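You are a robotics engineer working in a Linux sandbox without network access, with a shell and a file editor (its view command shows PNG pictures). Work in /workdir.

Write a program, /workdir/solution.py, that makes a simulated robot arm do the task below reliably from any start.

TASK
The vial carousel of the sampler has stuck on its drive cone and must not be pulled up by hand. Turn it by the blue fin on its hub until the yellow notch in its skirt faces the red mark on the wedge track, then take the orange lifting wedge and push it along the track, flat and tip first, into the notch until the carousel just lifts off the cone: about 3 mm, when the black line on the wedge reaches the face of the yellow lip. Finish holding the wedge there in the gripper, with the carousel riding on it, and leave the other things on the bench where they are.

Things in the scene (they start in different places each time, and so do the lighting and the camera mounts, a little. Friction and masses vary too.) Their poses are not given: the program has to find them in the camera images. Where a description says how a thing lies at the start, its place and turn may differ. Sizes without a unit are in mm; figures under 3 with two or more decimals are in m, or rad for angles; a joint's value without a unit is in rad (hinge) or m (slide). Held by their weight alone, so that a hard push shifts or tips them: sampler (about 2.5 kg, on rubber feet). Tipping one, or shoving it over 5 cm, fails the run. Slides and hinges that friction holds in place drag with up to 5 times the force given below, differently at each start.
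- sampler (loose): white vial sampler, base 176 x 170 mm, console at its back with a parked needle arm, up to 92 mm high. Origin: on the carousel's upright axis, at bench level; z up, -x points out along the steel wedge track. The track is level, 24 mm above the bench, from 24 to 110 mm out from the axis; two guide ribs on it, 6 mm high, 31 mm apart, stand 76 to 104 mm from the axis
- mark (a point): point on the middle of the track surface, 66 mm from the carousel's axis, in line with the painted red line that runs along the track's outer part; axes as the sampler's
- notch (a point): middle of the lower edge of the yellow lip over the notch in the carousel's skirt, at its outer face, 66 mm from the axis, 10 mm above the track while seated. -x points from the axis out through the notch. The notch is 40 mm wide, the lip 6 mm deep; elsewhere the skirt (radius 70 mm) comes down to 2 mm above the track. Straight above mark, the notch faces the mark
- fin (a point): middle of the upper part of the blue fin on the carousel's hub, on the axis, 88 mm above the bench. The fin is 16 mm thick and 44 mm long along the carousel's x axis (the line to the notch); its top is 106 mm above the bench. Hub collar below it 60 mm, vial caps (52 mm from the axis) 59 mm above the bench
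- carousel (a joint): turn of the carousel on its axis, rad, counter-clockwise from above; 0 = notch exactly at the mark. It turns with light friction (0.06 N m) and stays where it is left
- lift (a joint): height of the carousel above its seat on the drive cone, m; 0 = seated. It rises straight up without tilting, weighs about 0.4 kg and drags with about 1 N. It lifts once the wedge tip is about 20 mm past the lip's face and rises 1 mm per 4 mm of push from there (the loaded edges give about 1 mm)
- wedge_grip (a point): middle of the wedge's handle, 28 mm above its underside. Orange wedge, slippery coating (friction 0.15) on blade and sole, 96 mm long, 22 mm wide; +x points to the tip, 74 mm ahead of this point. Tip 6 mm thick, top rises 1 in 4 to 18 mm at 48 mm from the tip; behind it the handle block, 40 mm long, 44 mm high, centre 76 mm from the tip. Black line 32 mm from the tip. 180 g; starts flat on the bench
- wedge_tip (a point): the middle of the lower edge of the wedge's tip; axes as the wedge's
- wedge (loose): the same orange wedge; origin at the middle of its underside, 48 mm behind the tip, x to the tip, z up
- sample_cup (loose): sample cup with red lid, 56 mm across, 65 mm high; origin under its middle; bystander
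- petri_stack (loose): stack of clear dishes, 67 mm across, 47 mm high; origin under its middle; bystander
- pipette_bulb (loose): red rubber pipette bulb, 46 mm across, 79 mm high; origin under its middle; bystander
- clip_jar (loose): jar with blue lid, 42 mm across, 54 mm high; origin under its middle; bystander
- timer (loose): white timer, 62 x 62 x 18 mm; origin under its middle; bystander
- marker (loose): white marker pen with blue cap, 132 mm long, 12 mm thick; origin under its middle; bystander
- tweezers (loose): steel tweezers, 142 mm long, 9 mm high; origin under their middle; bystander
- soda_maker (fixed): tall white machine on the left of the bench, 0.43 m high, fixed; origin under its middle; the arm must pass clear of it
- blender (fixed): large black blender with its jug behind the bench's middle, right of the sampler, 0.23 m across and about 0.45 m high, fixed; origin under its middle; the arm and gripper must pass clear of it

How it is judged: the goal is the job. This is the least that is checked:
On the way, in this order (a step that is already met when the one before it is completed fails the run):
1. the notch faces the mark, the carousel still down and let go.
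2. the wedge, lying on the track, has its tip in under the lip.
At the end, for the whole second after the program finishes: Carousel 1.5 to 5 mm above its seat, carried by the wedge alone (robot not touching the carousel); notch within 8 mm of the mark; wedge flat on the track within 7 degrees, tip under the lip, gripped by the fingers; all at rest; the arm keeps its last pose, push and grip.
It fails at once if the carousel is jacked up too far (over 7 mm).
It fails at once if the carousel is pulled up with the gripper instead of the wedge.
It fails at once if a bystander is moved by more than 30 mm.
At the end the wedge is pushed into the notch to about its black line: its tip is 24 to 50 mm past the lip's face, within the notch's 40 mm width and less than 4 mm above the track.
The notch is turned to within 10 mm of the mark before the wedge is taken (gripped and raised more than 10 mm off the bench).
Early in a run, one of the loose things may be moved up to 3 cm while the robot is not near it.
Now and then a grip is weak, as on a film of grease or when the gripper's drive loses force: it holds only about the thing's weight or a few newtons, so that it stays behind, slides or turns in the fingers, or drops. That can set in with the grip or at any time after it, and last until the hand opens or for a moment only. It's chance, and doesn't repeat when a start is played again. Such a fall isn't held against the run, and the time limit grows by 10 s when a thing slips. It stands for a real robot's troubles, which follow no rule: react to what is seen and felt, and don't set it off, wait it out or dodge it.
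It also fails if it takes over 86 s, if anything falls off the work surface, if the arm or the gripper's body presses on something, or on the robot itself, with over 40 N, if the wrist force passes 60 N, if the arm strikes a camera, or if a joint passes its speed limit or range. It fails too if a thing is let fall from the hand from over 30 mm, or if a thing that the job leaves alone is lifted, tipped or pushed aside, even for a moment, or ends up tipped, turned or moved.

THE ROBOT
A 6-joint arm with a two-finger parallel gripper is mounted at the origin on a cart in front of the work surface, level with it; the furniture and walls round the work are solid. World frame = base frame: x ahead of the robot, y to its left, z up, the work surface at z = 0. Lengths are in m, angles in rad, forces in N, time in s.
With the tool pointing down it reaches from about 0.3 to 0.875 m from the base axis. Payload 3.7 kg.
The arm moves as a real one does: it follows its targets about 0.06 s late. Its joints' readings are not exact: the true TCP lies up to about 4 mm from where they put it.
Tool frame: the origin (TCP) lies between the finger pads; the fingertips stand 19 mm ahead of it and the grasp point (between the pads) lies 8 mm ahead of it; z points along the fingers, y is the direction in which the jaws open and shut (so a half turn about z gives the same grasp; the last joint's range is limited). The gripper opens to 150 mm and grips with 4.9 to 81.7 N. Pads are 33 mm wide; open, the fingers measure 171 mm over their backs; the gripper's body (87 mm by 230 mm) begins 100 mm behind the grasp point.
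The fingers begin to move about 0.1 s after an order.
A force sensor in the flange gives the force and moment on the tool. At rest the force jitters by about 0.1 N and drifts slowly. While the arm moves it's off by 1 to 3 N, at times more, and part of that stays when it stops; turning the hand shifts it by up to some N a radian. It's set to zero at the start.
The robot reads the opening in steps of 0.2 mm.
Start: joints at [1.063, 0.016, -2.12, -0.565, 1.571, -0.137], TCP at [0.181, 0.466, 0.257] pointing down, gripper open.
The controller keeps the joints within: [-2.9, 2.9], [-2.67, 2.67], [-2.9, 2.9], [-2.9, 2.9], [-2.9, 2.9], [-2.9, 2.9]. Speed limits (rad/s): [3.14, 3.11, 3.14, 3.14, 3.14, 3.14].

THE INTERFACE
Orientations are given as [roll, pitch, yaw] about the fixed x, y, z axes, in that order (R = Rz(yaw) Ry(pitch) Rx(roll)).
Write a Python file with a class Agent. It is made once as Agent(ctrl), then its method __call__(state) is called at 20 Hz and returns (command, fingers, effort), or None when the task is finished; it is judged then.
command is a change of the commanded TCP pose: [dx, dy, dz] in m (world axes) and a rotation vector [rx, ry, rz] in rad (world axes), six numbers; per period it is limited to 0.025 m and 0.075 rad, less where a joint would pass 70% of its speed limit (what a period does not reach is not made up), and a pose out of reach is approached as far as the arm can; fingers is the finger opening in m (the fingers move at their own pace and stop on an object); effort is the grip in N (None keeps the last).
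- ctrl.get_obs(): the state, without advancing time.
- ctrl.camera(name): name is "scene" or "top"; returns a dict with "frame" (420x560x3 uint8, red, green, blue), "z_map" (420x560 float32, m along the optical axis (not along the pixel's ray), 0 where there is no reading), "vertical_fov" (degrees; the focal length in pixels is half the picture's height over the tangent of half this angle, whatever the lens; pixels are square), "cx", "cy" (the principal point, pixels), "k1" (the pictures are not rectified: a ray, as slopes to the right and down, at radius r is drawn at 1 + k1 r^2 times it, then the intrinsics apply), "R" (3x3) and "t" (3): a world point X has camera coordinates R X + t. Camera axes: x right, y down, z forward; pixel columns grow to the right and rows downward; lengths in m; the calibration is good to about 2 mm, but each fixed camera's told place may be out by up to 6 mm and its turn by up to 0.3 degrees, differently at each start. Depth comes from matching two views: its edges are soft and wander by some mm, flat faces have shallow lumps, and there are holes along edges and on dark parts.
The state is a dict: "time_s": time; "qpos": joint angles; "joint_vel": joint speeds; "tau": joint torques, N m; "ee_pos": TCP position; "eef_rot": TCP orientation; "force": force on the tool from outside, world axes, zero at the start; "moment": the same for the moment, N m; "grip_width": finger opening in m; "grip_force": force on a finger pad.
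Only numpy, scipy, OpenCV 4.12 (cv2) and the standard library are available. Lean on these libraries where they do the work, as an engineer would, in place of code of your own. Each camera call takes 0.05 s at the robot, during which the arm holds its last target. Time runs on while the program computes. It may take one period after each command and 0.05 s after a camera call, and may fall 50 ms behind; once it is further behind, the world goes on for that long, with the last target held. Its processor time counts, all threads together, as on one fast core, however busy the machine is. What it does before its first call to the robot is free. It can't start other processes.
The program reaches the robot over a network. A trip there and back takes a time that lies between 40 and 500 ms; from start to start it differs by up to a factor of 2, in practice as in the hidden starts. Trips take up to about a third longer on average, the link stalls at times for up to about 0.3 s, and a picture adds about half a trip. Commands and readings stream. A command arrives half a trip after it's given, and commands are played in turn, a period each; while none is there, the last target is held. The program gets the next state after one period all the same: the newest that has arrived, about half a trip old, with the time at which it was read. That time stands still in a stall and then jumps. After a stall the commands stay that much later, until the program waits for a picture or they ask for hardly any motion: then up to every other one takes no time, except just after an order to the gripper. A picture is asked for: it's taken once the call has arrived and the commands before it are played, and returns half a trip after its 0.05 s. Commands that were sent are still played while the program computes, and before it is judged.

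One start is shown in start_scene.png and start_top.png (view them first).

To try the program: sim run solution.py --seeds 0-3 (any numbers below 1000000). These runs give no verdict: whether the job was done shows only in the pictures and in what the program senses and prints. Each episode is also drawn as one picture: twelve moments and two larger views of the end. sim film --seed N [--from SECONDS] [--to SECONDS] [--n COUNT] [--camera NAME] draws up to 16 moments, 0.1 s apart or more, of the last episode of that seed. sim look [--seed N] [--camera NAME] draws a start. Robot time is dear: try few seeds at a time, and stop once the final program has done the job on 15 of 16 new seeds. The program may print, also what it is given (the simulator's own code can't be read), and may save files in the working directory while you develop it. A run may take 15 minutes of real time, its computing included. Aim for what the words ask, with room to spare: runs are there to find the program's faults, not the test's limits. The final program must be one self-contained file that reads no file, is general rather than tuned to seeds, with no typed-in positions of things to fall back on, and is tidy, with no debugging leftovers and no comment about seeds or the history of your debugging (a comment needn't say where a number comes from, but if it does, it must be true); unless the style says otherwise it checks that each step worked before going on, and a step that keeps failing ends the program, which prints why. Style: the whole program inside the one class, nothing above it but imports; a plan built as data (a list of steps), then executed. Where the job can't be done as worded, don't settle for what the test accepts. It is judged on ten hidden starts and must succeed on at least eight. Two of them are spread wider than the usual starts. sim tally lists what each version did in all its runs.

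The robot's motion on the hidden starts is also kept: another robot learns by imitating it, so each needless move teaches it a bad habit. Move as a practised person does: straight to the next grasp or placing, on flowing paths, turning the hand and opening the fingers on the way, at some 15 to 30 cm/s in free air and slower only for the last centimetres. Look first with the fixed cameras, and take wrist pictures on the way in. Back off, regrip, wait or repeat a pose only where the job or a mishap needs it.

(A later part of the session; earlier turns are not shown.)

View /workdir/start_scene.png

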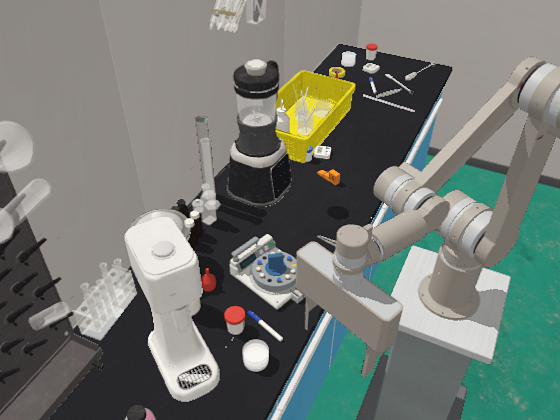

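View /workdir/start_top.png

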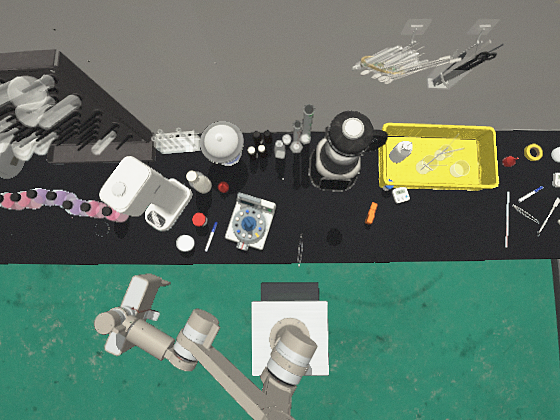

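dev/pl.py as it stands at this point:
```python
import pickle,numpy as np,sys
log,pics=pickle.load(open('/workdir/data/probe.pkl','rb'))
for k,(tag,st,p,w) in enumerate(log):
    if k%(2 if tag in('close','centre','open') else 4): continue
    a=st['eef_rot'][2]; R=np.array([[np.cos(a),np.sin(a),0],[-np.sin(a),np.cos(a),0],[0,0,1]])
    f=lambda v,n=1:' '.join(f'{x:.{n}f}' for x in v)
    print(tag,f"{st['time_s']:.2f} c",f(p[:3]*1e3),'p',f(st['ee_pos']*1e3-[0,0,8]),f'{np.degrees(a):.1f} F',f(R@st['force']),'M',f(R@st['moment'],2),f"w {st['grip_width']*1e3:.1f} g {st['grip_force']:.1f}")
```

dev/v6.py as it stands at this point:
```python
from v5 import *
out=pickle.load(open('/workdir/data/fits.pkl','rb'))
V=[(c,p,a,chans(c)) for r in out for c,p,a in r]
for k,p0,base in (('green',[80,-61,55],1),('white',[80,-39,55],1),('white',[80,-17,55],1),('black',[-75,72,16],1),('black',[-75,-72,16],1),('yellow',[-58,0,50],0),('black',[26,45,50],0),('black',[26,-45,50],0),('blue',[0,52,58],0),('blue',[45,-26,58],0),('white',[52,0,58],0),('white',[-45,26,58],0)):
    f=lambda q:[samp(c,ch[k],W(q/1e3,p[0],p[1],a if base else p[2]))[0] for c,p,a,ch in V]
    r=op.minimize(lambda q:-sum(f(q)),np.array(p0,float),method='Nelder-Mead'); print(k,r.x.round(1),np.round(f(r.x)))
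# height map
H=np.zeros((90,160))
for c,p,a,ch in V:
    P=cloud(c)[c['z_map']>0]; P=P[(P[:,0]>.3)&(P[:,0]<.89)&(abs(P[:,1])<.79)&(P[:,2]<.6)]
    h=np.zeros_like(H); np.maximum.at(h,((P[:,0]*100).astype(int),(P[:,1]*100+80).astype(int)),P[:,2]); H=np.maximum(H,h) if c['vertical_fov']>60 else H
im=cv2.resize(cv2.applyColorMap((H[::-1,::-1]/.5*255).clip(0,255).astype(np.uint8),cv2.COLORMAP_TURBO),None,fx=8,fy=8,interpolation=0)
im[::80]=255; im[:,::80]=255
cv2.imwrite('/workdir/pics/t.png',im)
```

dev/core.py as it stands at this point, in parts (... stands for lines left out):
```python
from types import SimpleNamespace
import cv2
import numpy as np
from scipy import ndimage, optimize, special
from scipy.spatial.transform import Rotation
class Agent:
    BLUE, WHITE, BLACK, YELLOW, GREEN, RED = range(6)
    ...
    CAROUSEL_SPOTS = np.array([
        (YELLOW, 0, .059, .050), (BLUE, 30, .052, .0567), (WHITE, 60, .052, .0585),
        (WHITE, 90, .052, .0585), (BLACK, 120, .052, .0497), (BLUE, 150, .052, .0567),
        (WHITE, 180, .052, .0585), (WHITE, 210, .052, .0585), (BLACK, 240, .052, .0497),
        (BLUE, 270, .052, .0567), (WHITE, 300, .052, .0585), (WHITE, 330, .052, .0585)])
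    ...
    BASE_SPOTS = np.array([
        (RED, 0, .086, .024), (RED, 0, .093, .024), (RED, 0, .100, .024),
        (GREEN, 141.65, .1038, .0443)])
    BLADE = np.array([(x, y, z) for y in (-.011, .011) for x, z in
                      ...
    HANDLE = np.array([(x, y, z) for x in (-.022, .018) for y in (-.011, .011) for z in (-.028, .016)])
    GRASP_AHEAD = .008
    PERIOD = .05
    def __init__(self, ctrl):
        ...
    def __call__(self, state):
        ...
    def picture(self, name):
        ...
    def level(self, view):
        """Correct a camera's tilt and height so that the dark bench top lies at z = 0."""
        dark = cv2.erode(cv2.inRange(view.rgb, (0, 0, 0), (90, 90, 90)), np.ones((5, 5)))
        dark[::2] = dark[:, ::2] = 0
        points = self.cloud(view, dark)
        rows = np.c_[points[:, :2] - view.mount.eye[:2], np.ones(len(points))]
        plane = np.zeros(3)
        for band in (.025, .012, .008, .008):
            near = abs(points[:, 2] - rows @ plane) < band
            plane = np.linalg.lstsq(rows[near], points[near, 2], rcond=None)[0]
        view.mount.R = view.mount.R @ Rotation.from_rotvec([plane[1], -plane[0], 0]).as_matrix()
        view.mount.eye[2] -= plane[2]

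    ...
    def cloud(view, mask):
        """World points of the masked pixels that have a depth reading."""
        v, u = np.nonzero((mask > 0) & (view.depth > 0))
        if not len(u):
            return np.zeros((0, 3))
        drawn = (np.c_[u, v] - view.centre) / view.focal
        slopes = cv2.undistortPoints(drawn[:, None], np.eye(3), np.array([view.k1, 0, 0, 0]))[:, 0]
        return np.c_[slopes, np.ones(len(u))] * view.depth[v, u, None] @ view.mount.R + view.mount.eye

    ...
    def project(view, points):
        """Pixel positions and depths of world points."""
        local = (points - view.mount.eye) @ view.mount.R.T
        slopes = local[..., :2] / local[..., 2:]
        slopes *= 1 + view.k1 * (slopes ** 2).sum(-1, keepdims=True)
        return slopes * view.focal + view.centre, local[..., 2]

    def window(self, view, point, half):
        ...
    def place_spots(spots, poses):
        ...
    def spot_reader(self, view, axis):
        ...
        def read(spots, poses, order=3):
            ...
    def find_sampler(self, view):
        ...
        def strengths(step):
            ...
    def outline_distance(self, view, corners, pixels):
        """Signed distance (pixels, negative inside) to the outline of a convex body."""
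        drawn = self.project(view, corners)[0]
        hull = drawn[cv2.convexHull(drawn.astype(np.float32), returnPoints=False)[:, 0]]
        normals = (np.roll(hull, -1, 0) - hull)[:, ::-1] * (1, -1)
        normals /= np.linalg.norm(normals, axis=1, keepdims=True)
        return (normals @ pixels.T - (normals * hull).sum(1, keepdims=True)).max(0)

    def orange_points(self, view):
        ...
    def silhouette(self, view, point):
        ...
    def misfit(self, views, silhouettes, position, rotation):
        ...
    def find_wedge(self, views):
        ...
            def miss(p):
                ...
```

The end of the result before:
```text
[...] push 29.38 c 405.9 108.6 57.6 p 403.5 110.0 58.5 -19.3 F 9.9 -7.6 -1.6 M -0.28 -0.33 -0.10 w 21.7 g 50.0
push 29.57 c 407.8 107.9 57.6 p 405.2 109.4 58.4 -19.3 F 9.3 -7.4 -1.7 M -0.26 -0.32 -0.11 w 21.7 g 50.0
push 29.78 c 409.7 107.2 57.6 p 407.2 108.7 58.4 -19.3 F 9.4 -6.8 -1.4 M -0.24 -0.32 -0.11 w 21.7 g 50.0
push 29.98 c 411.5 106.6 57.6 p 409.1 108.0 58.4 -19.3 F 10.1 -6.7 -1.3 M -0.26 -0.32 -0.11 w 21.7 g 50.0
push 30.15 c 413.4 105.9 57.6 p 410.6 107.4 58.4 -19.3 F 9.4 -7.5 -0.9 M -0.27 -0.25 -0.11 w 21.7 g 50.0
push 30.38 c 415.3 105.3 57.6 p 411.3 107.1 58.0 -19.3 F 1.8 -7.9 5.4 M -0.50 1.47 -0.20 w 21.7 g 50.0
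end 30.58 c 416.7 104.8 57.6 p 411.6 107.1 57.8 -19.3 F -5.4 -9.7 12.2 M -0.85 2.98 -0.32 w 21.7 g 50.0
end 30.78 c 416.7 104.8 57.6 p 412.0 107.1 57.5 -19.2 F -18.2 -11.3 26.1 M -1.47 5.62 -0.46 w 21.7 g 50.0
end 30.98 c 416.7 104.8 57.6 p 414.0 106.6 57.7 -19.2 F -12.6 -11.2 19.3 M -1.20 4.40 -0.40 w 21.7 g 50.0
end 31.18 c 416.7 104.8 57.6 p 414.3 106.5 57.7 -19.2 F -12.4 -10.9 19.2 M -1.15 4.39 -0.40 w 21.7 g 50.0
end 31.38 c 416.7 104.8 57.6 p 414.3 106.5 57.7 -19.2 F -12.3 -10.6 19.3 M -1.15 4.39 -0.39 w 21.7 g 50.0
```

```bash
cd /workdir/dev; cat > t2.py <<'E'
import pickle,numpy as np,cv2
from core import Agent
Agent.execute=lambda s:None
a=Agent(None)
log,pics=pickle.load(open('/workdir/data/probe.pkl','rb'))
ims=[]
for tag,n,v in pics[2:]:
    s=a.find_sampler(v); print(tag,n,s and (s.axis.round(4),np.degrees([s.heading,s.track]).round(1),s.s))
    u,w=a.project(v,np.array([.47,-.37,.03]) if tag=='towedge' else np.array([.49,.08,.05]))[0].astype(int); h=70
    im=cv2.resize(v.rgb[w-h:w+h,u-h:u+h],(560,560),interpolation=cv2.INTER_CUBIC); cv2.putText(im,tag+' '+n,(5,20),0,.7,(255,255,0),2); ims.append(im)
cv2.imwrite('/workdir/pics/t.png',np.vstack([np.hstack(ims[k*3:k*3+3]) for k in range(3)])[...,::-1])
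E
python3 t2.py
```

View /workdir/pics/t.png

```text
hover scene (array([0.538 , 0.0624]), array([ 43.8, -19.3]), array([22., 20., -1.,  6., 31., 31., 35., 33., 32., 32., 22., 21., 13.,
       13., 13., 16.]))
hover top None
turn scene (array([0.5383, 0.0623]), array([-17.6, -19.2]), array([42., 21., 22., 25.,  4., -0., 33., 28., 17., 20., 44., 36., 13.,
       13., 13., -0.]))
towedge top (array([0.5479, 0.075 ]), array([-17.5, -19.3]), array([46., 33., 31., 29., 37., 36., 29., 28., 39., 33., 27., 28.,  9.,
       11.,  5., 24.]))
towedge scene (array([0.5479, 0.075 ]), array([-17.3, -19.4]), array([41., 33., 36., 43.,  6.,  4., 30., 35., 32., 32., 37., 36., 14.,
       13., 11., 24.]))
carry top (array([0.5478, 0.075 ]), array([-17.5,  -6. ]), array([45., 34., 30., 28., 38., 36., 28., 27., 40., 33., 26., 26., 10.,
       20., 16., -1.]))
carry scene (array([0.548 , 0.0752]), array([-17.2, -19.5]), array([ 0.,  0.,  0.,  0.,  5.,  4., 30., 35., 32., 32., 37., 36., 13.,
       11., 10., 24.]))
end top (array([0.5508, 0.0747]), array([-17.4,  -5.2]), array([43., 35., 30., 29., 39., 34., 29., 26., 41., 34., 26., 26., 12.,
       16.,  5., -1.]))
end scene (array([0.5498, 0.0759]), array([-18.8, -19.4]), array([ 0.,  0.,  0.,  0.,  0.,  3., 31., 34., 30., 30., 34., 26.,  7.,
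        4.,  1., 24.]))
```

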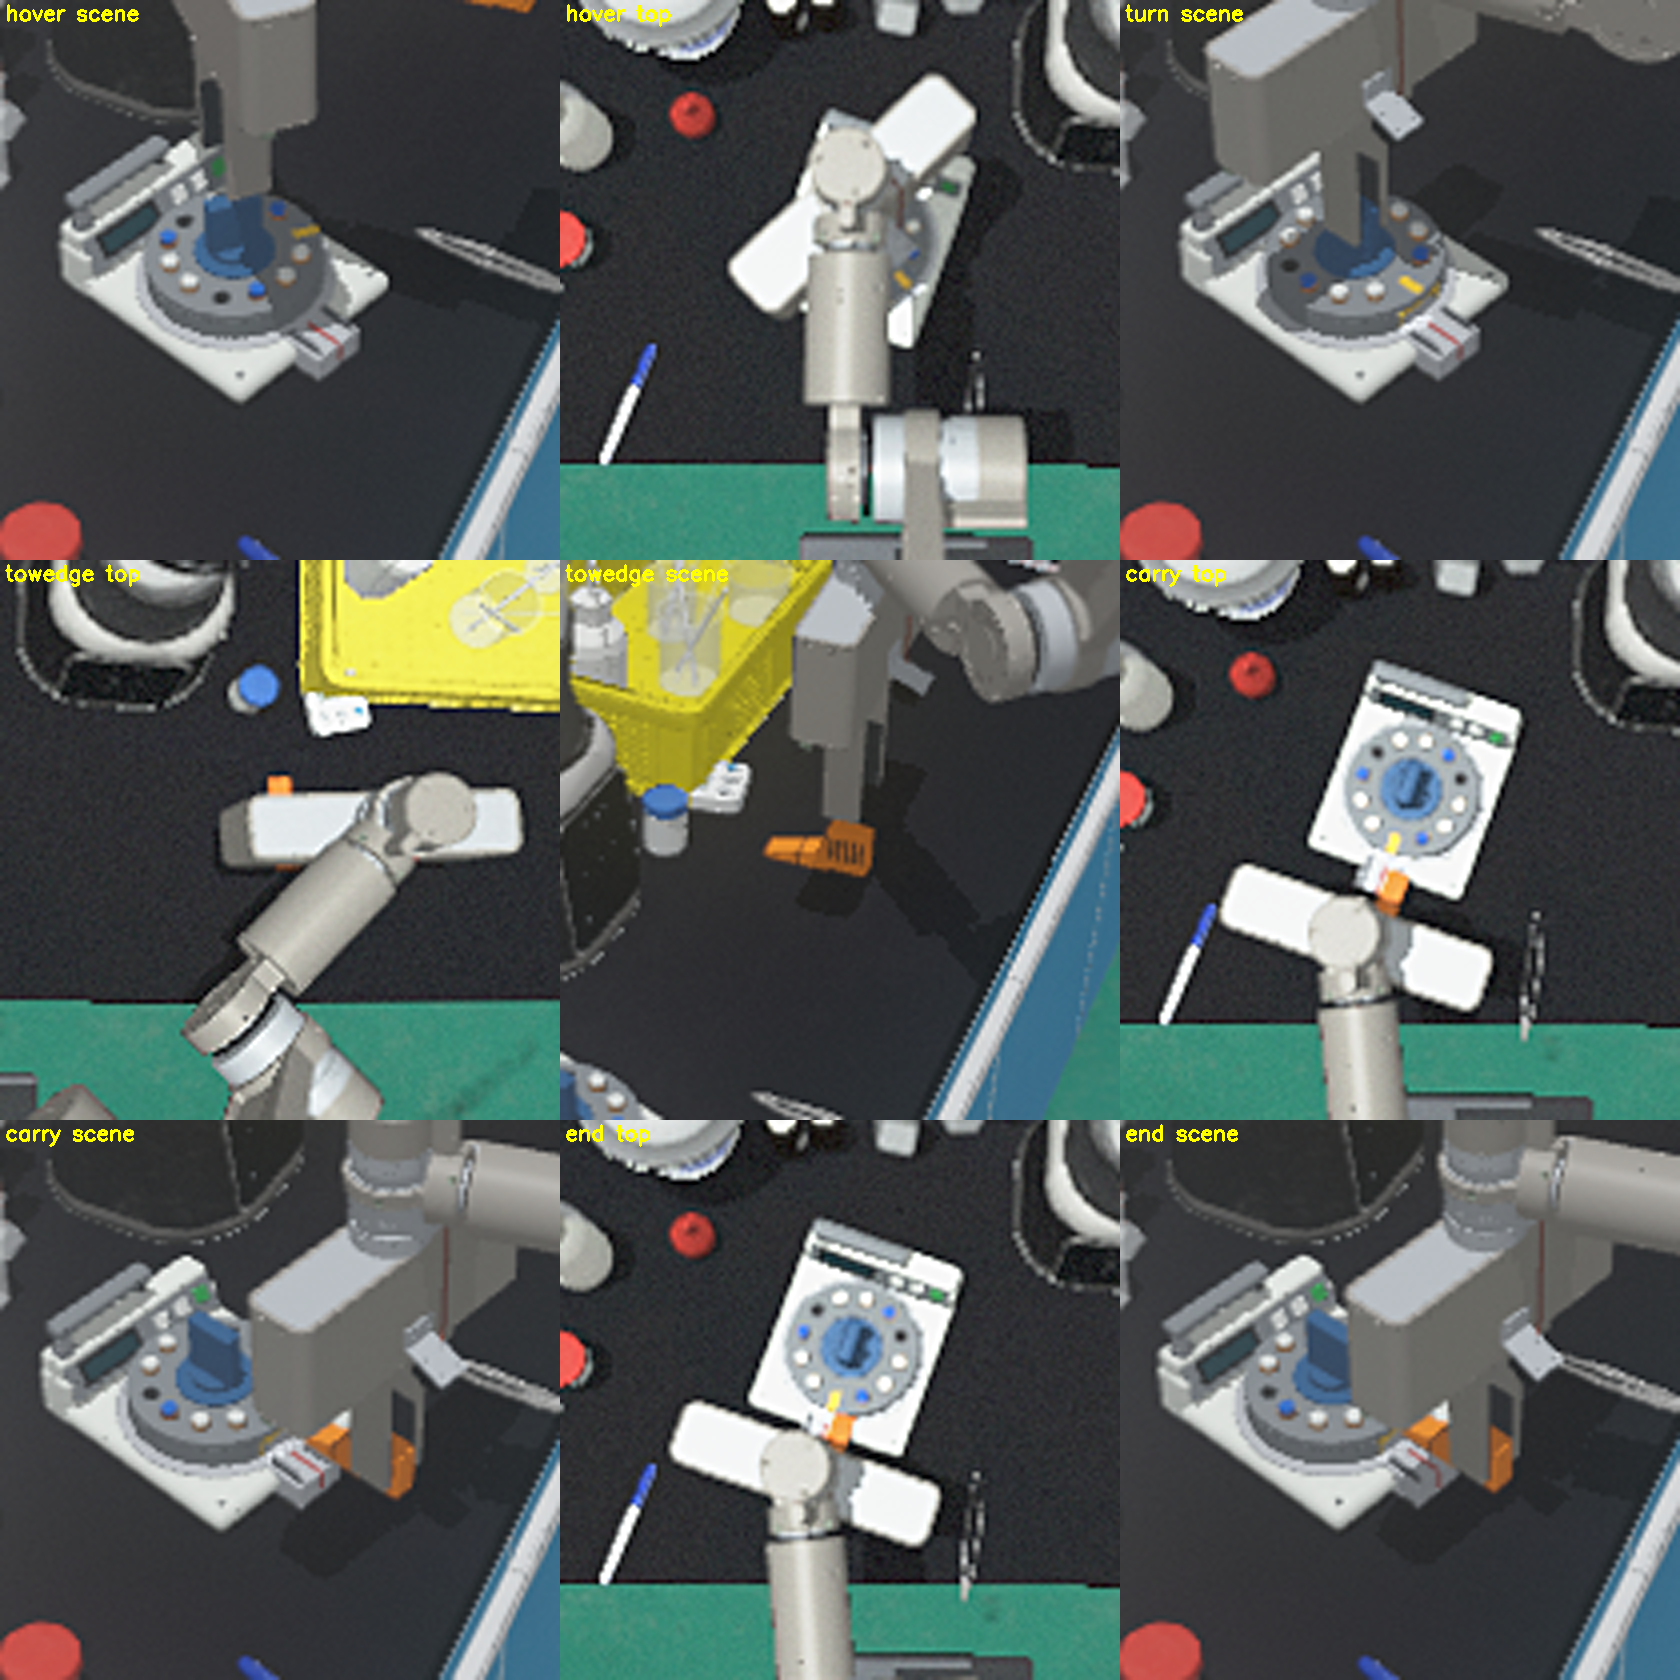

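```bash
cd /workdir; cat > solution.py <<'E'
from types import SimpleNamespace

import cv2
import numpy as np
from scipy import ndimage, optimize, spatial, special


class Agent:
    """Turns the carousel's notch to the mark, then jacks the carousel up with the wedge.

    The hand always points down; its pose is (x, y, z, yaw) of the grasp point. Each step of
    the plan is a generator that yields one command a period and returns None when it has
    worked, or else a sentence that says what went wrong.
    """

    # Robot
    PERIOD = .05
    GRASP_AHEAD = .008      # grasp point ahead of the TCP
    SENSOR_ARM = .245       # force sensor above the grasp point
    WRIST_RANGE = 2.75
    TRAVEL, NEAR, TURN_RATE = .28, .14, 1.0
    OPEN = .052
    BUMP = 15               # a load that stops a free move
    TRIES = 4

    # Sampler
    FIN_Z, FIN_THICKNESS, ABOVE_FIN = .090, .016, .145
    TRACK_Z, LIP_RADIUS = .024, .066
    LINE_DEPTH, RAMP, LIFT = .032, 4, .003
    BLUE, WHITE, BLACK, YELLOW, GREEN, RED = range(6)
    # Stripe, caps and empty wells on the carousel: colour, degrees from the notch, radius, height.
    CAROUSEL_SPOTS = np.array([
        (YELLOW, 0, .059, .050), (BLUE, 30, .052, .0567), (WHITE, 60, .052, .0585),
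        (WHITE, 90, .052, .0585), (BLACK, 120, .052, .0497), (BLUE, 150, .052, .0567),
        (WHITE, 180, .052, .0585), (WHITE, 210, .052, .0585), (BLACK, 240, .052, .0497),
        (BLUE, 270, .052, .0567), (WHITE, 300, .052, .0585), (WHITE, 330, .052, .0585)])
    # The red line and the console's green button, likewise, in degrees from the mark.
    BASE_SPOTS = np.array([(RED, 0, .086, .024), (RED, 0, .093, .024), (RED, 0, .100, .024),
                           (GREEN, 141.65, .1038, .0443)])

    # Wedge, measured from the middle of its handle
    TIP, SOLE, WEDGE_WIDTH = .074, .028, .022
    BLADE = np.array([(x, y, z) for y in (-.011, .011) for x, z in
                      ((.074, -.028), (.074, -.022), (.026, -.010), (0, -.010), (0, -.028))])
    HANDLE = np.array([(x, y, z) for x in (-.022, .018) for y in (-.011, .011) for z in (-.028, .016)])
    HOLD_AT = np.array([.003, 0, .002])     # a little towards the centre of mass
    WEDGE_EFFORT = 60
    # The space a finger may fill while it holds the wedge, from the middle of its pad.
    FINGER = np.array([(x, y, z) for x in (-.022, .022) for y in (0, .012) for z in (-.014, .1)])

    def __init__(self, ctrl):
        cv2.setNumThreads(1)
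        self.ctrl = ctrl
        self.mounts, self.views = {}, {}
        self.fingers, self.effort = self.OPEN, 20
        self.plan = [
            # name, action, what to do if it fails, the step to go on from then
            ("survey", self.survey, None, "survey"),
            ("reach fin", self.reach_fin, None, "reach fin"),
            ("grip fin", self.grip_fin, self.release, "reach fin"),
            ("turn carousel", self.turn_carousel, self.release, "reach fin"),
            ("release fin", self.release, None, "release fin"),
            ("reach wedge", self.reach_wedge, None, "reach wedge"),
            ("check notch", self.check_notch, None, "reach fin"),
            ("locate wedge", self.locate_wedge, self.stand_back, "locate wedge"),
            ("grip wedge", self.grip_wedge, self.stand_back, "locate wedge"),
            ("carry wedge", self.carry_wedge, self.put_down, "locate wedge"),
            ("sight track", self.sight_track, self.put_down, "locate wedge"),
            ("set on track", self.set_on_track, self.withdraw, "check notch"),
            ("push wedge", self.push_wedge, self.withdraw, "check notch"),
            ("check wedge", self.check_wedge, self.withdraw, "check notch"),
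            ("check lift", self.check_lift, self.regrip, "push wedge"),
        ]
        self.script = self.execute()

    def __call__(self, state):
        self.state = state
        return next(self.script, None)

    def execute(self):
        self.pose = self.hand()
        names = [step[0] for step in self.plan]
        failures = dict.fromkeys(names, 0)
        index = 0
        while index < len(self.plan):
            name, action, remedy, resume = self.plan[index]
            trouble = yield from action()
            if trouble is None:
                index += 1
                continue
            failures[name] += 1
            print(f"{self.state['time_s']:.1f} s, {name}: {trouble}")
            if failures[name] == self.TRIES:
                print(f"Giving up: '{name}' failed {self.TRIES} times.")
                return
            if remedy:
                yield from remedy()
            index = names.index(resume)
        print(f"Done: carousel {self.lift * 1e3:.1f} mm up, wedge {self.depth() * 1e3:.1f} mm past the lip, "
              f"notch {self.notch_error() * 1e3:.1f} mm from the mark.")

    # ---------------------------------------------------------------- steps: the carousel

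    def survey(self):
        yield from self.look("top", "scene")
        seen = [self.find_sampler(view) for view in self.views.values()]
        if None in seen or seen[0].track is None:
            return "the sampler is not seen by both cameras"
        self.sampler = seen[0]
        self.register(seen, np.mean([each.axis for each in seen], 0))
        self.wedge = self.find_wedge()
        if self.wedge is None:
            return "the wedge is not seen"
        self.map_obstacles(self.views["top"])

    def reach_fin(self):
        goal = np.r_[self.sampler.axis, self.ABOVE_FIN, self.fin_yaw()]
        trouble = yield from self.travel(goal)
        if trouble:
            return trouble
        yield from self.look("scene")
        return self.update_sampler()

    def grip_fin(self):
        """Close gently, giving way to whichever finger touches first, then squeeze."""
        goal = np.r_[self.sampler.axis, self.FIN_Z, self.fin_yaw()]
        trouble = yield from self.descend(goal, self.ABOVE_FIN - .012)
        if trouble:
            return trouble
        self.fingers, self.effort = 0, 7
        yield from self.wait(lambda: self.state["grip_width"] < self.OPEN - .004)
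        self.tare = self.load()
        across = self.axes(goal[3])[:, 1]
        for _ in self.periods(3):
            push = (self.load() - self.tare) @ across
            gap = (self.state["grip_width"] - self.FIN_THICKNESS) / 2
            if gap < -.003:
                return "the fingers closed on nothing"
            if gap < .0005:
                return None
            shift = .1 * (gap * np.sign(push) + push / 8000) * (abs(push) > 3)
            yield self.order(self.pose + np.r_[shift * across, 0])
        return "the fingers do not close on the fin"

    def turn_carousel(self):
        """Turn the hand, bearing lightly down and giving way to sideways loads."""
        self.effort = 25
        goal = self.pose + (0, 0, 0, self.wrap(self.sampler.track - self.sampler.heading))
        yield self.order(self.pose - (0, 0, .0008, 0))
        for yaw in self.path([(goal, self.NEAR)])[:, 3]:
            yield self.order(np.r_[self.pose[:3] + self.give_way(), yaw])
        for _ in self.periods(1):
            if abs(self.wrap(self.hand()[3] - goal[3])) < .03:
                break
            yield self.order(self.pose + np.r_[self.give_way(), 0])
        if abs(self.state["grip_width"] - self.FIN_THICKNESS) > .0015:
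            return "the fin twisted in the fingers"
        # The hand is now centred on the fin, which ties the cameras to the arm.
        shift = self.hand()[:2] - self.sampler.axis
        for position in (self.sampler.axis, self.wedge, self.obstacles, *(m.eye for m in self.mounts.values())):
            position[..., :2] += shift

    def check_notch(self):
        yield self.order(self.pose)
        trouble = self.update_sampler()
        if trouble is None and self.notch_error() > .004:
            return f"the notch is {self.notch_error() * 1e3:.0f} mm from the mark"
        return trouble

    # ---------------------------------------------------------------- steps: the wedge

    def reach_wedge(self):
        trouble = yield from self.travel(self.wedge_grasp() + (0, 0, .07, 0))
        yield from self.look("scene")
        return trouble

    def locate_wedge(self):
        yield self.order(self.pose)
        wedge = self.find_wedge()
        if wedge is None:
            return "the wedge is not seen standing on its sole"
        self.wedge = wedge

    def grip_wedge(self):
        goal = self.wedge_grasp()
        trouble = (yield from self.descend(goal, goal[2] + .05)) or (yield from self.clamp())
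        self.pickup = self.pose.copy()
        self.flip = self.pose[3] - self.wedge[3]
        self.in_hand = -self.HOLD_AT
        return trouble

    def carry_wedge(self):
        """Carry it low, to beside the track: clear of the carousel even if that has been moved."""
        side = np.sign(self.to_track(self.pose[:3])[1])
        goal = self.hand_for_tip(-.088, .066 * side, self.TRACK_Z + .015)
        swept = [pose[:2] + reach * self.axes(pose[3] - self.flip)[:2, 0]
                 for pose in np.linspace(self.pose, goal, 30) for reach in (0, .035, .065)]
        height = max(goal[2], self.tallest(swept, .05) + self.SOLE + .015)
        legs = [(self.between(self.pose, goal, .01, height), self.NEAR * 1.3),
                (self.between(goal, self.pose, .03, height), self.TRAVEL), (goal, self.NEAR * 1.3)]
        return (yield from self.move(legs, self.grip_trouble))

    def sight_track(self):
        yield from self.look("top", "scene")
        seen = self.follow_sampler(.036)
        if seen is None:
            return "the sampler is not seen by both cameras"
        tracks = [each.track for each in seen if each.track is not None]
        self.sampler.track += np.mean(self.wrap(np.array(tracks or [self.sampler.track]) - self.sampler.track))
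        self.register(seen, seen[1].axis)
        return self.grip_trouble() or self.measure_hold(.014)

    def set_on_track(self):
        """Swing over the track and sink between the ribs until the sole touches."""
        over = self.hand_for_tip(-.088, 0, self.TRACK_Z + .015)
        low = self.hand_for_tip(-.084, 0, self.TRACK_Z + .003)
        trouble = yield from self.move([(over, self.NEAR), (low, .04)], self.grip_trouble)
        if trouble:
            return trouble
        ahead = self.axes(self.sampler.track)[:, 0]
        self.tare = self.rest_load
        while self.pose[2] > low[2] - .009:
            if (self.load() - self.tare)[2] > 2 and self.hand()[2] < low[2] + .006:
                if self.hand()[2] > low[2] + .002:
                    return "the wedge came down on a rib"
                yield self.order(np.r_[self.pose[:2], self.hand()[2] - self.sag - .0003, self.pose[3]])
                return self.grip_trouble()
            speed = .007 if self.pose[2] > low[2] - .004 else .003
            yield self.order(self.pose + np.r_[ahead[:2], -1, 0] * speed * self.PERIOD)
        return "the track was not felt"

    def push_wedge(self):
        """Slide along the track, resting lightly on it, until the black line is at the lip."""
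        ahead = self.axes(self.sampler.track)[:, 0]
        goal = self.pose + np.r_[ahead, 0] * (self.aim - self.depth())
        ramp = self.between(goal, self.pose, .017, goal[2])
        level = self.pose[2]
        for pose in self.path([(ramp, .035), (goal, .018)]):
            load = self.load() - self.tare
            trouble = self.grip_trouble() or ("the wedge jams" if np.linalg.norm(load[:2]) > 12 else None)
            if trouble:
                return trouble
            pose[2] = np.clip(self.pose[2] + (load[2] - 3) * 8e-6, level - .002, level + .002)
            yield self.order(pose)

    def check_wedge(self):
        yield from self.look("top", "scene")
        seen = self.follow_sampler(.008)
        if seen is None:
            return "the carousel is not seen by both cameras"
        # A raised carousel seems to each camera to have moved away from it.
        top, scene = [(self.sampler.axis - m.eye[:2]) / (m.eye[2] - .055) for m in self.mounts.values()]
        self.lift = (seen[1].axis - seen[0].axis) @ (scene - top) / np.sum((scene - top) ** 2)
        self.sampler.axis = seen[0].axis - self.lift * top
        if self.notch_error() > .0065:
            return "the notch has turned away from the mark"
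        return self.grip_trouble() or self.measure_hold(.03)

    def check_lift(self):
        yield self.order(self.pose)
        if abs(self.lift - self.LIFT) > .0011:
            self.aim = np.clip(self.depth() + self.RAMP * (self.LIFT - self.lift), .029, .038)
            if self.lift < .001:
                self.aim = max(self.aim, self.LINE_DEPTH)
            return f"the carousel is {self.lift * 1e3:.1f} mm up, the wedge {self.depth() * 1e3:.0f} mm in"

    # ---------------------------------------------------------------- remedies

    def stand_back(self):
        """Let go, raise the hand out of the cameras' way and look."""
        yield from self.release()
        yield from self.move([(np.r_[self.pose[:2], min(self.pose[2] + .08, .25), self.pose[3]], self.TRAVEL)])
        yield from self.look("top", "scene")

    def put_down(self):
        """If the wedge is still in the hand, stand it where it was taken from, for a new grip."""
        if self.state["grip_width"] > self.WEDGE_WIDTH - .004:
            above = np.r_[self.pickup[:2], self.pose[2], self.pickup[3]]
            yield from self.move([(above, self.TRAVEL), (self.pickup + (0, 0, .002, 0), .05)])
        yield from self.stand_back()

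    def withdraw(self):
        """Draw the wedge out along the track and put it down."""
        out = self.pose - np.r_[self.axes(self.sampler.track)[:, 0], 0] * max(self.depth() + .025, 0)
        for pose in self.path([(out, .06), (out + (0, 0, .02, 0), .06)]):
            yield self.order(pose)
        yield from self.put_down()

    def regrip(self):
        """Take a fresh hold of the wedge while it lies on the track with its tip under the lip."""
        yield from self.release(self.WEDGE_WIDTH + .008)
        slip = self.in_hand[0] + self.HOLD_AT[0]
        yield from self.move([(self.pose + np.r_[self.axes(self.sampler.track)[:, 0], 0] * slip, .06)])
        self.in_hand[0] -= slip
        yield from self.clamp()

    # ---------------------------------------------------------------- geometry of the job

    @staticmethod
    def wrap(angle):
        return (angle + np.pi) % (2 * np.pi) - np.pi

    @staticmethod
    def axes(yaw, pitch=0.):
        return cv2.Rodrigues(np.array([0., 0., yaw]))[0] @ cv2.Rodrigues(np.array([0., pitch, 0.]))[0]

    def to_track(self, point):
        return (point - np.r_[self.sampler.axis, 0]) @ self.axes(self.sampler.track)

    def notch_error(self):
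        return abs(self.wrap(self.sampler.heading - self.sampler.track)) * self.LIP_RADIUS

    def depth(self):
        """How far the tip of the held wedge is past the lip's face."""
        return self.to_track(self.pose[:3])[0] + self.in_hand[0] + self.TIP + self.LIP_RADIUS

    def hand_for_tip(self, *tip):
        """The hand pose that lines the wedge up with the track, its tip at a point of the sampler."""
        local = np.array(tip) + (-self.TIP, 0, self.SOLE) - self.in_hand
        yaw = self.pose[3] + self.wrap(self.sampler.track + self.flip - self.pose[3])
        return np.r_[np.r_[self.sampler.axis, 0] + self.axes(self.sampler.track) @ local, yaw]

    def grasp_yaw(self, place, heading):
        """The nearest hand yaw along a heading that leaves the wrist room to turn it to the track."""
        yaws = self.wrap(heading) + np.pi * np.arange(-2, 3)
        ends = yaws + self.wrap(self.sampler.track - heading)
        wrist = np.maximum(abs(yaws - np.arctan2(place[1], place[0])), abs(ends - np.arctan2(*self.sampler.axis[::-1])))
        return yaws[np.argmin(abs(yaws - self.pose[3]) + 100 * np.maximum(wrist - self.WRIST_RANGE, 0))]

    def fin_yaw(self):
        return self.grasp_yaw(self.sampler.axis, self.sampler.heading)

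    def wedge_grasp(self):
        return np.r_[self.wedge[:3] + self.axes(self.wedge[3]) @ self.HOLD_AT, self.grasp_yaw(self.wedge, self.wedge[3])]

    def tallest(self, places, radius):
        """The height of the tallest obstacle within a radius of any of the places."""
        distance = spatial.KDTree(places).query(self.obstacles[:, :2], distance_upper_bound=radius)[0]
        return self.obstacles[distance < radius, 2].max(initial=0)

    # ---------------------------------------------------------------- moving and feeling

    def hand(self):
        return np.r_[self.state["ee_pos"] - (0, 0, self.GRASP_AHEAD), self.state["eef_rot"][2]]

    def load(self):
        """The force on the fingers. Its level part comes from the moment, which drifts far less."""
        moment = self.state["moment"]
        return np.array([-moment[1] / self.SENSOR_ARM, moment[0] / self.SENSOR_ARM, self.state["force"][2]])

    def give_way(self):
        """One period's level step away from a sideways load."""
        load = (self.load() - self.tare) * (1, 1, 0)
        return (load - np.clip(load, -1, 1)) * 1.2e-5

    def order(self, pose):
        change, self.pose = pose - self.pose, pose.copy()
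        return np.r_[change[:3], 0, 0, change[3]], self.fingers, self.effort

    def periods(self, seconds):
        return range(round(seconds / self.PERIOD))

    def wait(self, condition, seconds=1.5):
        for _ in self.periods(seconds):
            if condition():
                return True
            yield self.order(self.pose)
        return False

    @staticmethod
    def between(start, end, distance, height):
        """The pose at a height, a level distance on from start towards end (half way at most)."""
        pose = start + (end - start) * min(distance / max(np.linalg.norm((end - start)[:2]), 1e-6), .5)
        pose[2] = height
        return pose

    def path(self, legs):
        """One pose a period along legs of (pose, speed), with soft ends and rounded corners."""
        poses = [self.pose]
        for goal, speed in legs:
            change = goal - poses[-1]
            seconds = max(np.linalg.norm(change[:3]) / speed, abs(change[3]) / self.TURN_RATE)
            poses.extend(np.linspace(poses[-1], goal, int(seconds / self.PERIOD) + 2)[1:])
        blend = np.hanning(11)[1:-1]
        padded = np.pad(poses, ((3, 4), (0, 0)), mode="edge")
        return ndimage.convolve1d(padded, blend / blend.sum(), axis=0, mode="nearest")

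    def move(self, legs, watch=lambda: None):
        tare = self.load()
        for pose in self.path(legs):
            trouble = watch() or ("the hand met something" if np.linalg.norm(self.load() - tare) > self.BUMP else None)
            if trouble:
                return trouble
            yield self.order(pose)

    def travel(self, goal):
        """Take the empty hand over the sampler to a goal, bowing towards the base round tall things."""
        start = np.r_[self.pose[:2], max(self.pose[2], self.ABOVE_FIN - .01), self.pose[3]]
        middle = (start + goal) / 2
        middle[2] = max(middle[2], self.ABOVE_FIN - .01)
        for _ in range(4):
            way = np.r_[np.linspace(start, middle, 10)[3:], np.linspace(middle, goal, 10)[:5]]
            if self.tallest(way[:, :2], .16) < goal[2] + .08 or np.linalg.norm(middle[:2]) < .37:
                break
            middle[:2] *= .92
        legs = [(start, self.NEAR * 1.3)] if start[2] > self.pose[2] else []
        return (yield from self.move(legs + [(middle, self.TRAVEL), (goal, self.TRAVEL)]))

    def descend(self, goal, clear):
        """Come down on a grasp, lined up with it from the clear height on."""
        return (yield from self.move([(np.r_[goal[:2], clear, goal[3]], self.NEAR * 1.3), (goal, self.NEAR)]))

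    def release(self, opening=OPEN):
        self.fingers = opening
        enough = min(self.state["grip_width"] + .002, opening - .002)
        if not (yield from self.wait(lambda: self.state["grip_width"] > enough)):
            return "the fingers do not open"

    def clamp(self):
        self.fingers, self.effort = 0, self.WEDGE_EFFORT
        yield from self.wait(lambda: self.grip_trouble() is None or self.state["grip_width"] < .01)
        return self.grip_trouble()

    def grip_trouble(self):
        if abs(self.state["grip_width"] - self.WEDGE_WIDTH) > .002:
            return "the wedge is not square between the fingers"
        if self.state["grip_force"] < self.WEDGE_EFFORT / 3:
            return "the grip is weak"

    # ---------------------------------------------------------------- cameras

    def look(self, *names):
        self.views = {name: self.picture(name) for name in names}
        yield self.order(self.pose)
        self.rest_load, self.sag = self.load(), self.hand()[2] - self.pose[2]

    def picture(self, name):
        raw = self.ctrl.camera(name)
        focal = raw["frame"].shape[0] / 2 / np.tan(np.radians(raw["vertical_fov"]) / 2)
        view = SimpleNamespace(rgb=raw["frame"], depth=raw["z_map"], focal=focal, k1=raw["k1"],
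                               centre=np.array([raw["cx"], raw["cy"]]), mount=self.mounts.get(name))
        if view.mount is None:
            view.mount = self.mounts[name] = SimpleNamespace(R=raw["R"], eye=-raw["R"].T @ raw["t"])
            self.level(view)
        return view

    def level(self, view):
        """Correct a camera's tilt and height so that the dark bench top lies at z = 0."""
        dark = cv2.erode(cv2.inRange(view.rgb, (0, 0, 0), (90, 90, 90)), np.ones((5, 5)))
        dark[::2] = dark[:, ::2] = 0
        points = self.cloud(view, dark)
        rows = np.c_[points[:, :2] - view.mount.eye[:2], np.ones(len(points))]
        plane = np.zeros(3)
        for band in (.025, .012, .008, .008):
            near = abs(points[:, 2] - rows @ plane) < band
            plane = np.linalg.lstsq(rows[near], points[near, 2], rcond=None)[0]
        view.mount.R = view.mount.R @ cv2.Rodrigues(np.array([plane[1], -plane[0], 0]))[0]
        view.mount.eye[2] -= plane[2]

    def register(self, seen, axis):
        """Shift the cameras so that each sees the seated carousel at the given axis."""
        for view, each in zip(self.views.values(), seen):
            view.mount.eye[:2] += axis - each.axis
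        self.sampler.axis = axis

    def map_obstacles(self, view):
        """Keep the points of all that stands on the bench, apart from the sampler and the wedge."""
        solid = cv2.erode((view.depth > 0).astype(np.uint8), np.ones((2, 2)))
        solid[::2] = solid[:, ::2] = 0
        points = self.cloud(view, solid)
        points = points[(points[:, 2] > .015) & (points[:, 0] > .33) & (np.hypot(*points[:, :2].T) < 1)]
        on_sampler = np.all(abs(self.to_track(points)[:, :2]) < (.13, .1), axis=1)
        local = (points - self.wedge[:3]) @ self.axes(self.wedge[3])
        on_wedge = np.all(abs(local[:, :2] - (.026, 0)) < (.062, .025), axis=1)
        self.obstacles = points[~on_sampler & ~on_wedge]

    @staticmethod
    def cloud(view, mask):
        """World points of the masked pixels that have a depth reading."""
        v, u = np.nonzero((mask > 0) & (view.depth > 0))
        if not len(u):
            return np.zeros((0, 3))
        drawn = (np.c_[u, v] - view.centre) / view.focal
        slopes = cv2.undistortPoints(drawn[:, None], np.eye(3), np.array([view.k1, 0, 0, 0]))[:, 0]
        return np.c_[slopes, np.ones(len(u))] * view.depth[v, u, None] @ view.mount.R + view.mount.eye

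    def coloured(self, view, low, high):
        """World points of the pixels in a range of hue, saturation and value."""
        return self.cloud(view, cv2.inRange(cv2.cvtColor(view.rgb, cv2.COLOR_RGB2HSV), low, high))

    @staticmethod
    def densest(points, radius):
        """The largest group of points within a radius of one of them; None if it is too small."""
        if len(points) >= 10:
            together = spatial.distance.cdist(points, points) < radius
            return points[together[together.sum(1).argmax()]]

    @staticmethod
    def project(view, points):
        """Pixel positions and depths of world points."""
        local = (points - view.mount.eye) @ view.mount.R.T
        slopes = local[..., :2] / local[..., 2:]
        slopes *= 1 + view.k1 * (slopes ** 2).sum(-1, keepdims=True)
        return slopes * view.focal + view.centre, local[..., 2]

    def window(self, view, point, half, nearer):
        """The square round a world point: colour planes, what nearer things hide, corner pixel."""
        pixel, distance = self.project(view, point)
        u, v = corner = np.clip(pixel.astype(int) - half, 0, np.array(view.depth.shape[::-1]) - 2 * half)
        area = np.s_[v:v + 2 * half, u:u + 2 * half]
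        hidden = ndimage.binary_dilation((view.depth[area] > 0) & (view.depth[area] < distance - nearer), iterations=3)
        return cv2.split(view.rgb[area].astype(np.float32)), hidden, corner

    # ---------------------------------------------------------------- seeing the sampler

    def spot_reader(self, view, axis):
        """A function that tells how strongly spots show, for poses (..., 3) of x, y and heading."""
        half = 56
        (r, g, b), hidden, corner = self.window(view, np.r_[axis, .05], half, .13)
        grey = (r + g + b) / 3
        colours = np.clip([b - g, grey, 255 - grey, np.minimum(r, g) - b - abs(r - g) / 2,
                           g - np.maximum(r, b), r - g - 1.5 * np.maximum(g - b, 0)], 0, None)
        sheet = np.vstack([~hidden * (cv2.GaussianBlur(c, (0, 0), 1) - cv2.GaussianBlur(c, (0, 0), 2))
                           for c in colours]).astype(float)

        def read(spots, poses, order=3):
            x, y, heading = np.moveaxis(np.asarray(poses), -1, 0)[..., None]
            colour, degrees, radius, height = spots.T
            angle = heading + np.radians(degrees)
            points = np.broadcast_arrays(x - radius * np.cos(angle), y - radius * np.sin(angle), height)
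            pixels = np.clip(self.project(view, np.stack(points, -1))[0] - corner, 0, 2 * half - 1)
            where = [pixels[..., 1] + 2 * half * colour, pixels[..., 0]]
            return ndimage.map_coordinates(sheet, where, order=order, prefilter=False)
        return read

    def fit_sampler(self, view, around, reach, headings):
        """The axis, the carousel's heading and (if it shows) the track's; None if not found."""
        read = self.spot_reader(view, around)
        shifts = np.arange(-reach, reach + .001, .004)
        grid = np.stack(np.meshgrid(around[0] + shifts, around[1] + shifts, headings), -1).reshape(-1, 3)
        rough = grid[np.clip(read(self.CAROUSEL_SPOTS, grid, 1), 0, 30).sum(1).argmax()]
        grid = np.array([(*rough[:2], track) for track in np.arange(-np.pi, np.pi, .015)])
        start = np.r_[rough, grid[read(self.BASE_SPOTS, grid, 1).sum(1).argmax(), 2]]
        unit = np.array([.001, .001, .02, .02])

        def strengths(step):
            x, y, heading, track = start + step * unit
            return np.r_[read(self.CAROUSEL_SPOTS, (x, y, heading)), read(self.BASE_SPOTS, (x, y, track))]
        faint = np.where(np.r_[self.CAROUSEL_SPOTS, self.BASE_SPOTS][:, 0] == self.RED, 5, 10)
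        step, shown = np.zeros(4), slice(None)
        for _ in range(2):
            step = optimize.minimize(lambda s: -strengths(s)[shown].sum(), step, method="L-BFGS-B", tol=1e-6).x
            shown = strengths(step) > faint
        on_carousel, on_base = np.split(shown, [len(self.CAROUSEL_SPOTS)])
        if on_carousel.sum() < 4:
            return None
        x, y, heading, track = start + step * unit
        track_shows = on_base[-1] or on_base.sum() > 1
        return SimpleNamespace(axis=np.array([x, y]), heading=heading, track=track if track_shows else None)

    def find_sampler(self, view):
        """Search the whole picture, starting from the tall blue fin."""
        blue = self.coloured(view, (98, 80, 30), (114, 255, 255))
        fin = self.densest(blue[(blue[:, 2] > .072) & (blue[:, 2] < .115), :2], .035)
        if fin is not None:
            return self.fit_sampler(view, fin.mean(0), .016, np.arange(-np.pi, np.pi, .075))

    def update_sampler(self):
        sampler = self.find_sampler(self.views["scene"])
        if sampler is None or sampler.track is None:
            return "the sampler is not seen"
        self.sampler = sampler

    def follow_sampler(self, reach):
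        """Find the partly hidden carousel near its last place in each view, and note its heading."""
        headings = self.sampler.heading + np.linspace(-.2, .2, 9)
        top = self.fit_sampler(self.views["top"], self.sampler.axis, reach, headings)
        scene = top and self.fit_sampler(self.views["scene"], top.axis, .008, [top.heading])
        if scene:
            self.sampler.heading = top.heading
            return top, scene

    # ---------------------------------------------------------------- seeing the wedge

    def outline_distance(self, view, corners, pixels):
        """Signed distance (pixels, negative inside) to the outline of a convex body."""
        drawn = self.project(view, corners)[0]
        hull = drawn[cv2.convexHull(drawn.astype(np.float32), returnPoints=False)[:, 0]]
        normals = (np.roll(hull, -1, 0) - hull)[:, ::-1] * (1, -1)
        normals /= np.linalg.norm(normals, axis=1, keepdims=True)
        return (normals @ pixels.T - (normals * hull).sum(1, keepdims=True)).max(0)

    def silhouette(self, view, point, cover=None):
        """The unhidden pixels round a world point, and how far orange fills each of them."""
        (r, g, b), hidden, corner = self.window(view, point, 24, .08)
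        orange = np.clip(r - b, 0, None) * (r - g > .15 * (r - b)) * (g - b > .2 * (r - b))
        fill = np.clip((orange - 12) / np.maximum(cv2.dilate(orange, np.ones((3, 3))) - 24, 45), 0, 1)
        fill = np.maximum(fill, .6 * (orange > 95))
        fill[cv2.erode(orange, np.ones((3, 3))) > 35] = 1
        pixels = np.argwhere(np.ones_like(hidden))[:, ::-1] + corner
        fill, hidden = fill.ravel(), hidden.ravel()
        if cover is not None:
            hidden |= self.outline_distance(view, cover, pixels) < .5
        shown = ~hidden | (fill > .9)
        return view, pixels[shown], fill[shown]

    def misfit(self, silhouettes, position, rotation):
        """Pixel by pixel, the wedge's outline in a pose less the orange that is seen."""
        parts = [part @ rotation.T + position for part in (self.BLADE, self.HANDLE)]
        return np.concatenate([
            special.expit(-3.5 * np.minimum(*(self.outline_distance(view, part, pixels) for part in parts))) - fill
            for view, pixels, fill in silhouettes])

    def find_wedge(self):
        """The pose (x, y, z, yaw) of the wedge's handle on the bench; None if not found."""
        points = np.vstack([self.coloured(view, (9, 130, 70), (21, 255, 255)) for view in self.views.values()])
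        points = self.densest(points[(abs(points[:, 2] - .03) < .05) & (np.hypot(*points[:, :2].T) < .875)], .07)
        if points is None:
            return None
        middle = points.mean(0)
        along = np.linalg.svd(points[:, :2] - middle[:2], full_matrices=False)[2][0]
        silhouettes = [self.silhouette(view, middle) for view in self.views.values()]
        fits = [optimize.least_squares(lambda p: self.misfit(silhouettes, np.r_[p[:2], self.SOLE], self.axes(p[2])),
                                       np.r_[middle[:2] - .018 * way, np.arctan2(way[1], way[0])],
                                       x_scale=(.001, .001, .03), method="lm", ftol=1e-3) for way in (along, -along)]
        best = min(fits, key=lambda fit: fit.cost)
        return np.insert(best.x, 2, self.SOLE)

    def measure_hold(self, allowed_slide):
        """Fit the wedge's place and tilt between the fingers; say so if it has slipped too far."""
        hand, yaw = self.pose[:3], self.pose[3] - self.flip
        frame = self.axes(yaw)
        silhouettes = []
        for view in self.views.values():
            side = np.sign((view.mount.eye - hand) @ frame[:, 1])
            finger = (self.FINGER + (0, self.WEDGE_WIDTH / 2, 0)) * (1, side, 1) @ frame.T + hand
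            silhouettes.append(self.silhouette(view, hand + frame @ (.02, 0, -.015), finger))
        expected = np.r_[self.in_hand, 0]
        spread = np.array([.02, .001, .002, .5])

        def miss(p):
            return np.r_[self.misfit(silhouettes, hand + frame @ p[:3], self.axes(yaw, p[3])), .3 * (p - expected) / spread]
        fit = optimize.least_squares(miss, expected, x_scale=(.001, .001, .001, .03), ftol=1e-4).x
        slide, _, drop = fit[:3] + self.HOLD_AT
        self.fit = fit
        self.in_hand = np.r_[fit[:2], self.in_hand[2]]
        self.aim = self.LINE_DEPTH
        if abs(slide) > allowed_slide or abs(drop) > .005 or abs(fit[3]) > np.radians(4.5):
            return (f"the wedge has slipped in the fingers: {slide * 1e3:.0f} mm along, "
                    f"{-drop * 1e3:.0f} mm down, {np.degrees(fit[3]):.0f} degrees")
E
cat > dev/tail.py <<'E'

import pickle, os, time
Base=Agent
class Agent(Base):
    def __init__(s,c):
        s.log=[]; s.pics=[]; s.tag=''; s.notes=[]
        Base.__init__(s,c)
        def wrap(n,f):
            def g():
                s.tag=n
                r=yield from f()
                f1=lambda v:np.round(v,1).tolist()
                if n in('sight track','check wedge') and hasattr(s,'fit'): s.notes.append(f"{n} fit {f1(s.fit*[1e3,1e3,1e3,57.3])}")
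                if n=='reach fin': s.ax0=s.sampler.axis.copy()
                if n=='turn carousel': s.notes.append(f"shift {f1((s.sampler.axis-s.ax0)*1e3)}")
                if n=='set on track': s.notes.append(f"land {f1((s.pose[2]-s.pickup[2]-.024)*1e3)}")
                return r
            return g
        s.plan=[(n,wrap(n,a),r and wrap('R:'+r.__name__,r),b) for n,a,r,b in s.plan]
    def __call__(s,st):
        out=Base.__call__(s,st)
        s.log.append((s.tag,dict(st),s.pose.copy(),s.fingers))
        if out is None:
            key='%04d'%(s.pics[0][2].centre[0]*1e4%1e4)
            pickle.dump((s.log,s.pics),open(f'/workdir/data/r{key}.pkl','wb')); print('log',key,' | '.join(s.notes))
        return out
    def picture(s,n):
        v=Base.picture(s,n); s.pics.append((s.tag,n,v,s.pose.copy())); return v
E
cat > dev/go.sh <<'E'
cd /workdir; cat solution.py dev/tail.py $2 > dev/run.py; sim run dev/run.py --seeds $1 | grep -v -e "printed:" | sed 's/peaks (.*limit)://'
E
cat > dev/pl.py <<'E'
import pickle,numpy as np,sys
log,pics=pickle.load(open(f'/workdir/data/r{sys.argv[1]}.pkl','rb'))
step=int(sys.argv[2]); tags=sys.argv[3:]
for k,(tag,st,p,w) in enumerate(log):
    if k%step or (tags and not any(t in tag for t in tags)): continue
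    a=st['eef_rot'][2]; R=np.array([[np.cos(a),np.sin(a),0],[-np.sin(a),np.cos(a),0],[0,0,1]]); m=st['moment']
    f=lambda v,n=1:' '.join(f'{x:.{n}f}' for x in v)
    print(tag[:9],f"{st['time_s']:.2f} c",f(p[:3]*1e3),'p',f(st['ee_pos']*1e3-[0,0,8]),f'{np.degrees(a):.0f} L',f(R@[-m[1]/.245,m[0]/.245,st['force'][2]]),f"w {st['grip_width']*1e3:.1f} g {st['grip_force']:.0f}")
E
cat > dev/pv.py <<'E'
import pickle,numpy as np,cv2,sys
sys.path.insert(0,'/workdir'); sys.dont_write_bytecode=True
from solution import Agent
ims=[]
for arg in sys.argv[1:]:
    key,*sl=arg.split(':'); log,pics=pickle.load(open(f'/workdir/data/r{key}.pkl','rb'))
    for tag,n,v,p in pics[slice(*[int(x) if x else None for x in sl+['']*(2-len(sl))])]:
        c=Agent.project(v,np.r_[p[0]+.04,p[1],.04])[0]
        im=cv2.resize(cv2.getRectSubPix(v.rgb,(105,105),tuple(np.round(c))),(420,420),interpolation=cv2.INTER_CUBIC); cv2.putText(im,key+' '+tag,(5,20),0,.6,(255,255,0),2); ims.append(im)
while len(ims)%4: ims.append(ims[0]*0)
cv2.imwrite('/workdir/pics/t.png',np.vstack([np.hstack(ims[k:k+4]) for k in range(0,len(ims),4)])[...,::-1])
E
bash dev/go.sh 0-3
```

```text
seed 0: ran (89.46 s, 0.07 s of it while the program computed)
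   {'wrist_N': 18.86, 'joint_speed': 0.3}
    17.6 s, set on track: the track was not felt
    26.3 s, carry wedge: the grip is weak
    39.9 s, check wedge: the wedge has slipped in the fingers: -3 mm along, -3 mm down, -6 degrees
    56.0 s, check wedge: the wedge has slipped in the fingers: -4 mm along, -5 mm down, -7 degrees
    72.0 s, check wedge: the wedge has slipped in the fingers: -4 mm along, -3 mm down, -9 degrees
    88.0 s, check wedge: the wedge has slipped in the fingers: -3 mm along, -4 mm down, -6 degrees
    Giving up: 'check wedge' failed 4 times.
    log 1069 shift [0.9, 1.2] | sight track fit [-1.8, 0.8, 0.1, -0.6] | land -6.1 | sight track fit [-2.0, 0.6, -0.1, -1.0] | land -1.0 | check wedge fit [-6.2, 2.7, 1.0, -5.6] | sight track fit [-0.9, -0.1, -1.5, -2.0] | land -1.0 | check wedge fit [-6.7, 3.9, 2.7, -6.6] | sight track fit [-0.8, -0.3, -1.7, -1.7] | land -1.2 | check wedge fit [-6.7, 3.0, 1.4, -8.7] | sight track fit [-1.1, -0.3, -1.7, -2.3] | land -1.1 | check wedge fit [-6.3, 3.1, 2.0, -6.2]
seed 1: ran (18.02 s)
   {'wrist_N': 10.57, 'joint_speed': 0.31}
    Done: carousel 2.3 mm up, wedge 31.7 mm past the lip, notch 1.1 mm from the mark.
    log 1069 shift [1.5, -0.3] | sight track fit [-3.8, -0.1, -1.3, 1.3] | land 0.1 | check wedge fit [-4.1, -0.9, -2.4, 4.1]
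seed 2: ran (68.48 s, 0.11 s of it while the program computed)
   {'wrist_N': 11.24, 'joint_speed': 0.31}
    19.2 s, check wedge: the wedge has slipped in the fingers: -2 mm along, -2 mm down, -6 degrees
    35.2 s, check wedge: the wedge has slipped in the fingers: -5 mm along, -4 mm down, -6 degrees
    51.1 s, check wedge: the wedge has slipped in the fingers: -5 mm along, -4 mm down, -7 degrees
    67.0 s, check wedge: the wedge has slipped in the fingers: -4 mm along, -4 mm down, -6 degrees
    Giving up: 'check wedge' failed 4 times.
    log 1069 shift [1.5, -1.9] | sight track fit [-1.1, 1.1, -1.0, -0.2] | land -0.9 | check wedge fit [-5.2, 3.2, 0.3, -5.9] | sight track fit [-2.4, 1.5, -1.5, -0.9] | land -0.6 | check wedge fit [-7.8, 5.0, 2.4, -5.7] | sight track fit [-2.0, 1.3, -0.9, 0.1] | land -0.7 | check wedge fit [-7.7, 4.5, 2.1, -7.0] | sight track fit [-1.9, 1.4, -1.1, -0.1] | land -0.6 | check wedge fit [-7.5, 4.9, 2.4, -6.0]
seed 3: ran (62.53 s, 0.05 s of it while the program computed)
   {'wrist_N': 10.08, 'joint_speed': 0.39}
    16.9 s, check lift: the carousel is 1.9 mm up, the wedge 30 mm in
    19.3 s, check wedge: the wedge has slipped in the fingers: -1 mm along, -0 mm down, -5 degrees
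    33.3 s, check wedge: the wedge has slipped in the fingers: -2 mm along, 2 mm down, -5 degrees
    47.2 s, check wedge: the wedge has slipped in the fingers: -1 mm along, 2 mm down, -5 degrees
    61.1 s, check wedge: the wedge has slipped in the fingers: -2 mm along, 1 mm down, -5 degrees
    Giving up: 'check wedge' failed 4 times.
    log 1069 shift [1.1, -1.5] | sight track fit [-3.6, 0.1, -2.0, 0.8] | land -0.2 | check wedge fit [-5.2, -0.4, -2.9, -4.0] | check wedge fit [-4.2, 0.1, -1.7, -4.7] | sight track fit [-3.1, -1.5, -3.6, 0.9] | land -0.1 | check wedge fit [-4.9, -1.4, -3.8, -5.0] | sight track fit [-2.6, -1.3, -3.7, 1.1] | land -0.0 | check wedge fit [-4.3, -1.5, -4.0, -4.6] | sight track fit [-2.9, -1.4, -3.6, 1.1] | land -0.0 | check wedge fit [-4.9, -0.7, -3.1, -5.0]
seed 0 drawn, picture: /workdir/pics/film_17_0.png
seed 1 drawn, picture: /workdir/pics/film_17_1.png
seed 2 drawn, picture: /workdir/pics/film_17_2.png
seed 3 drawn, picture: /workdir/pics/film_17_3.png
4 run
```

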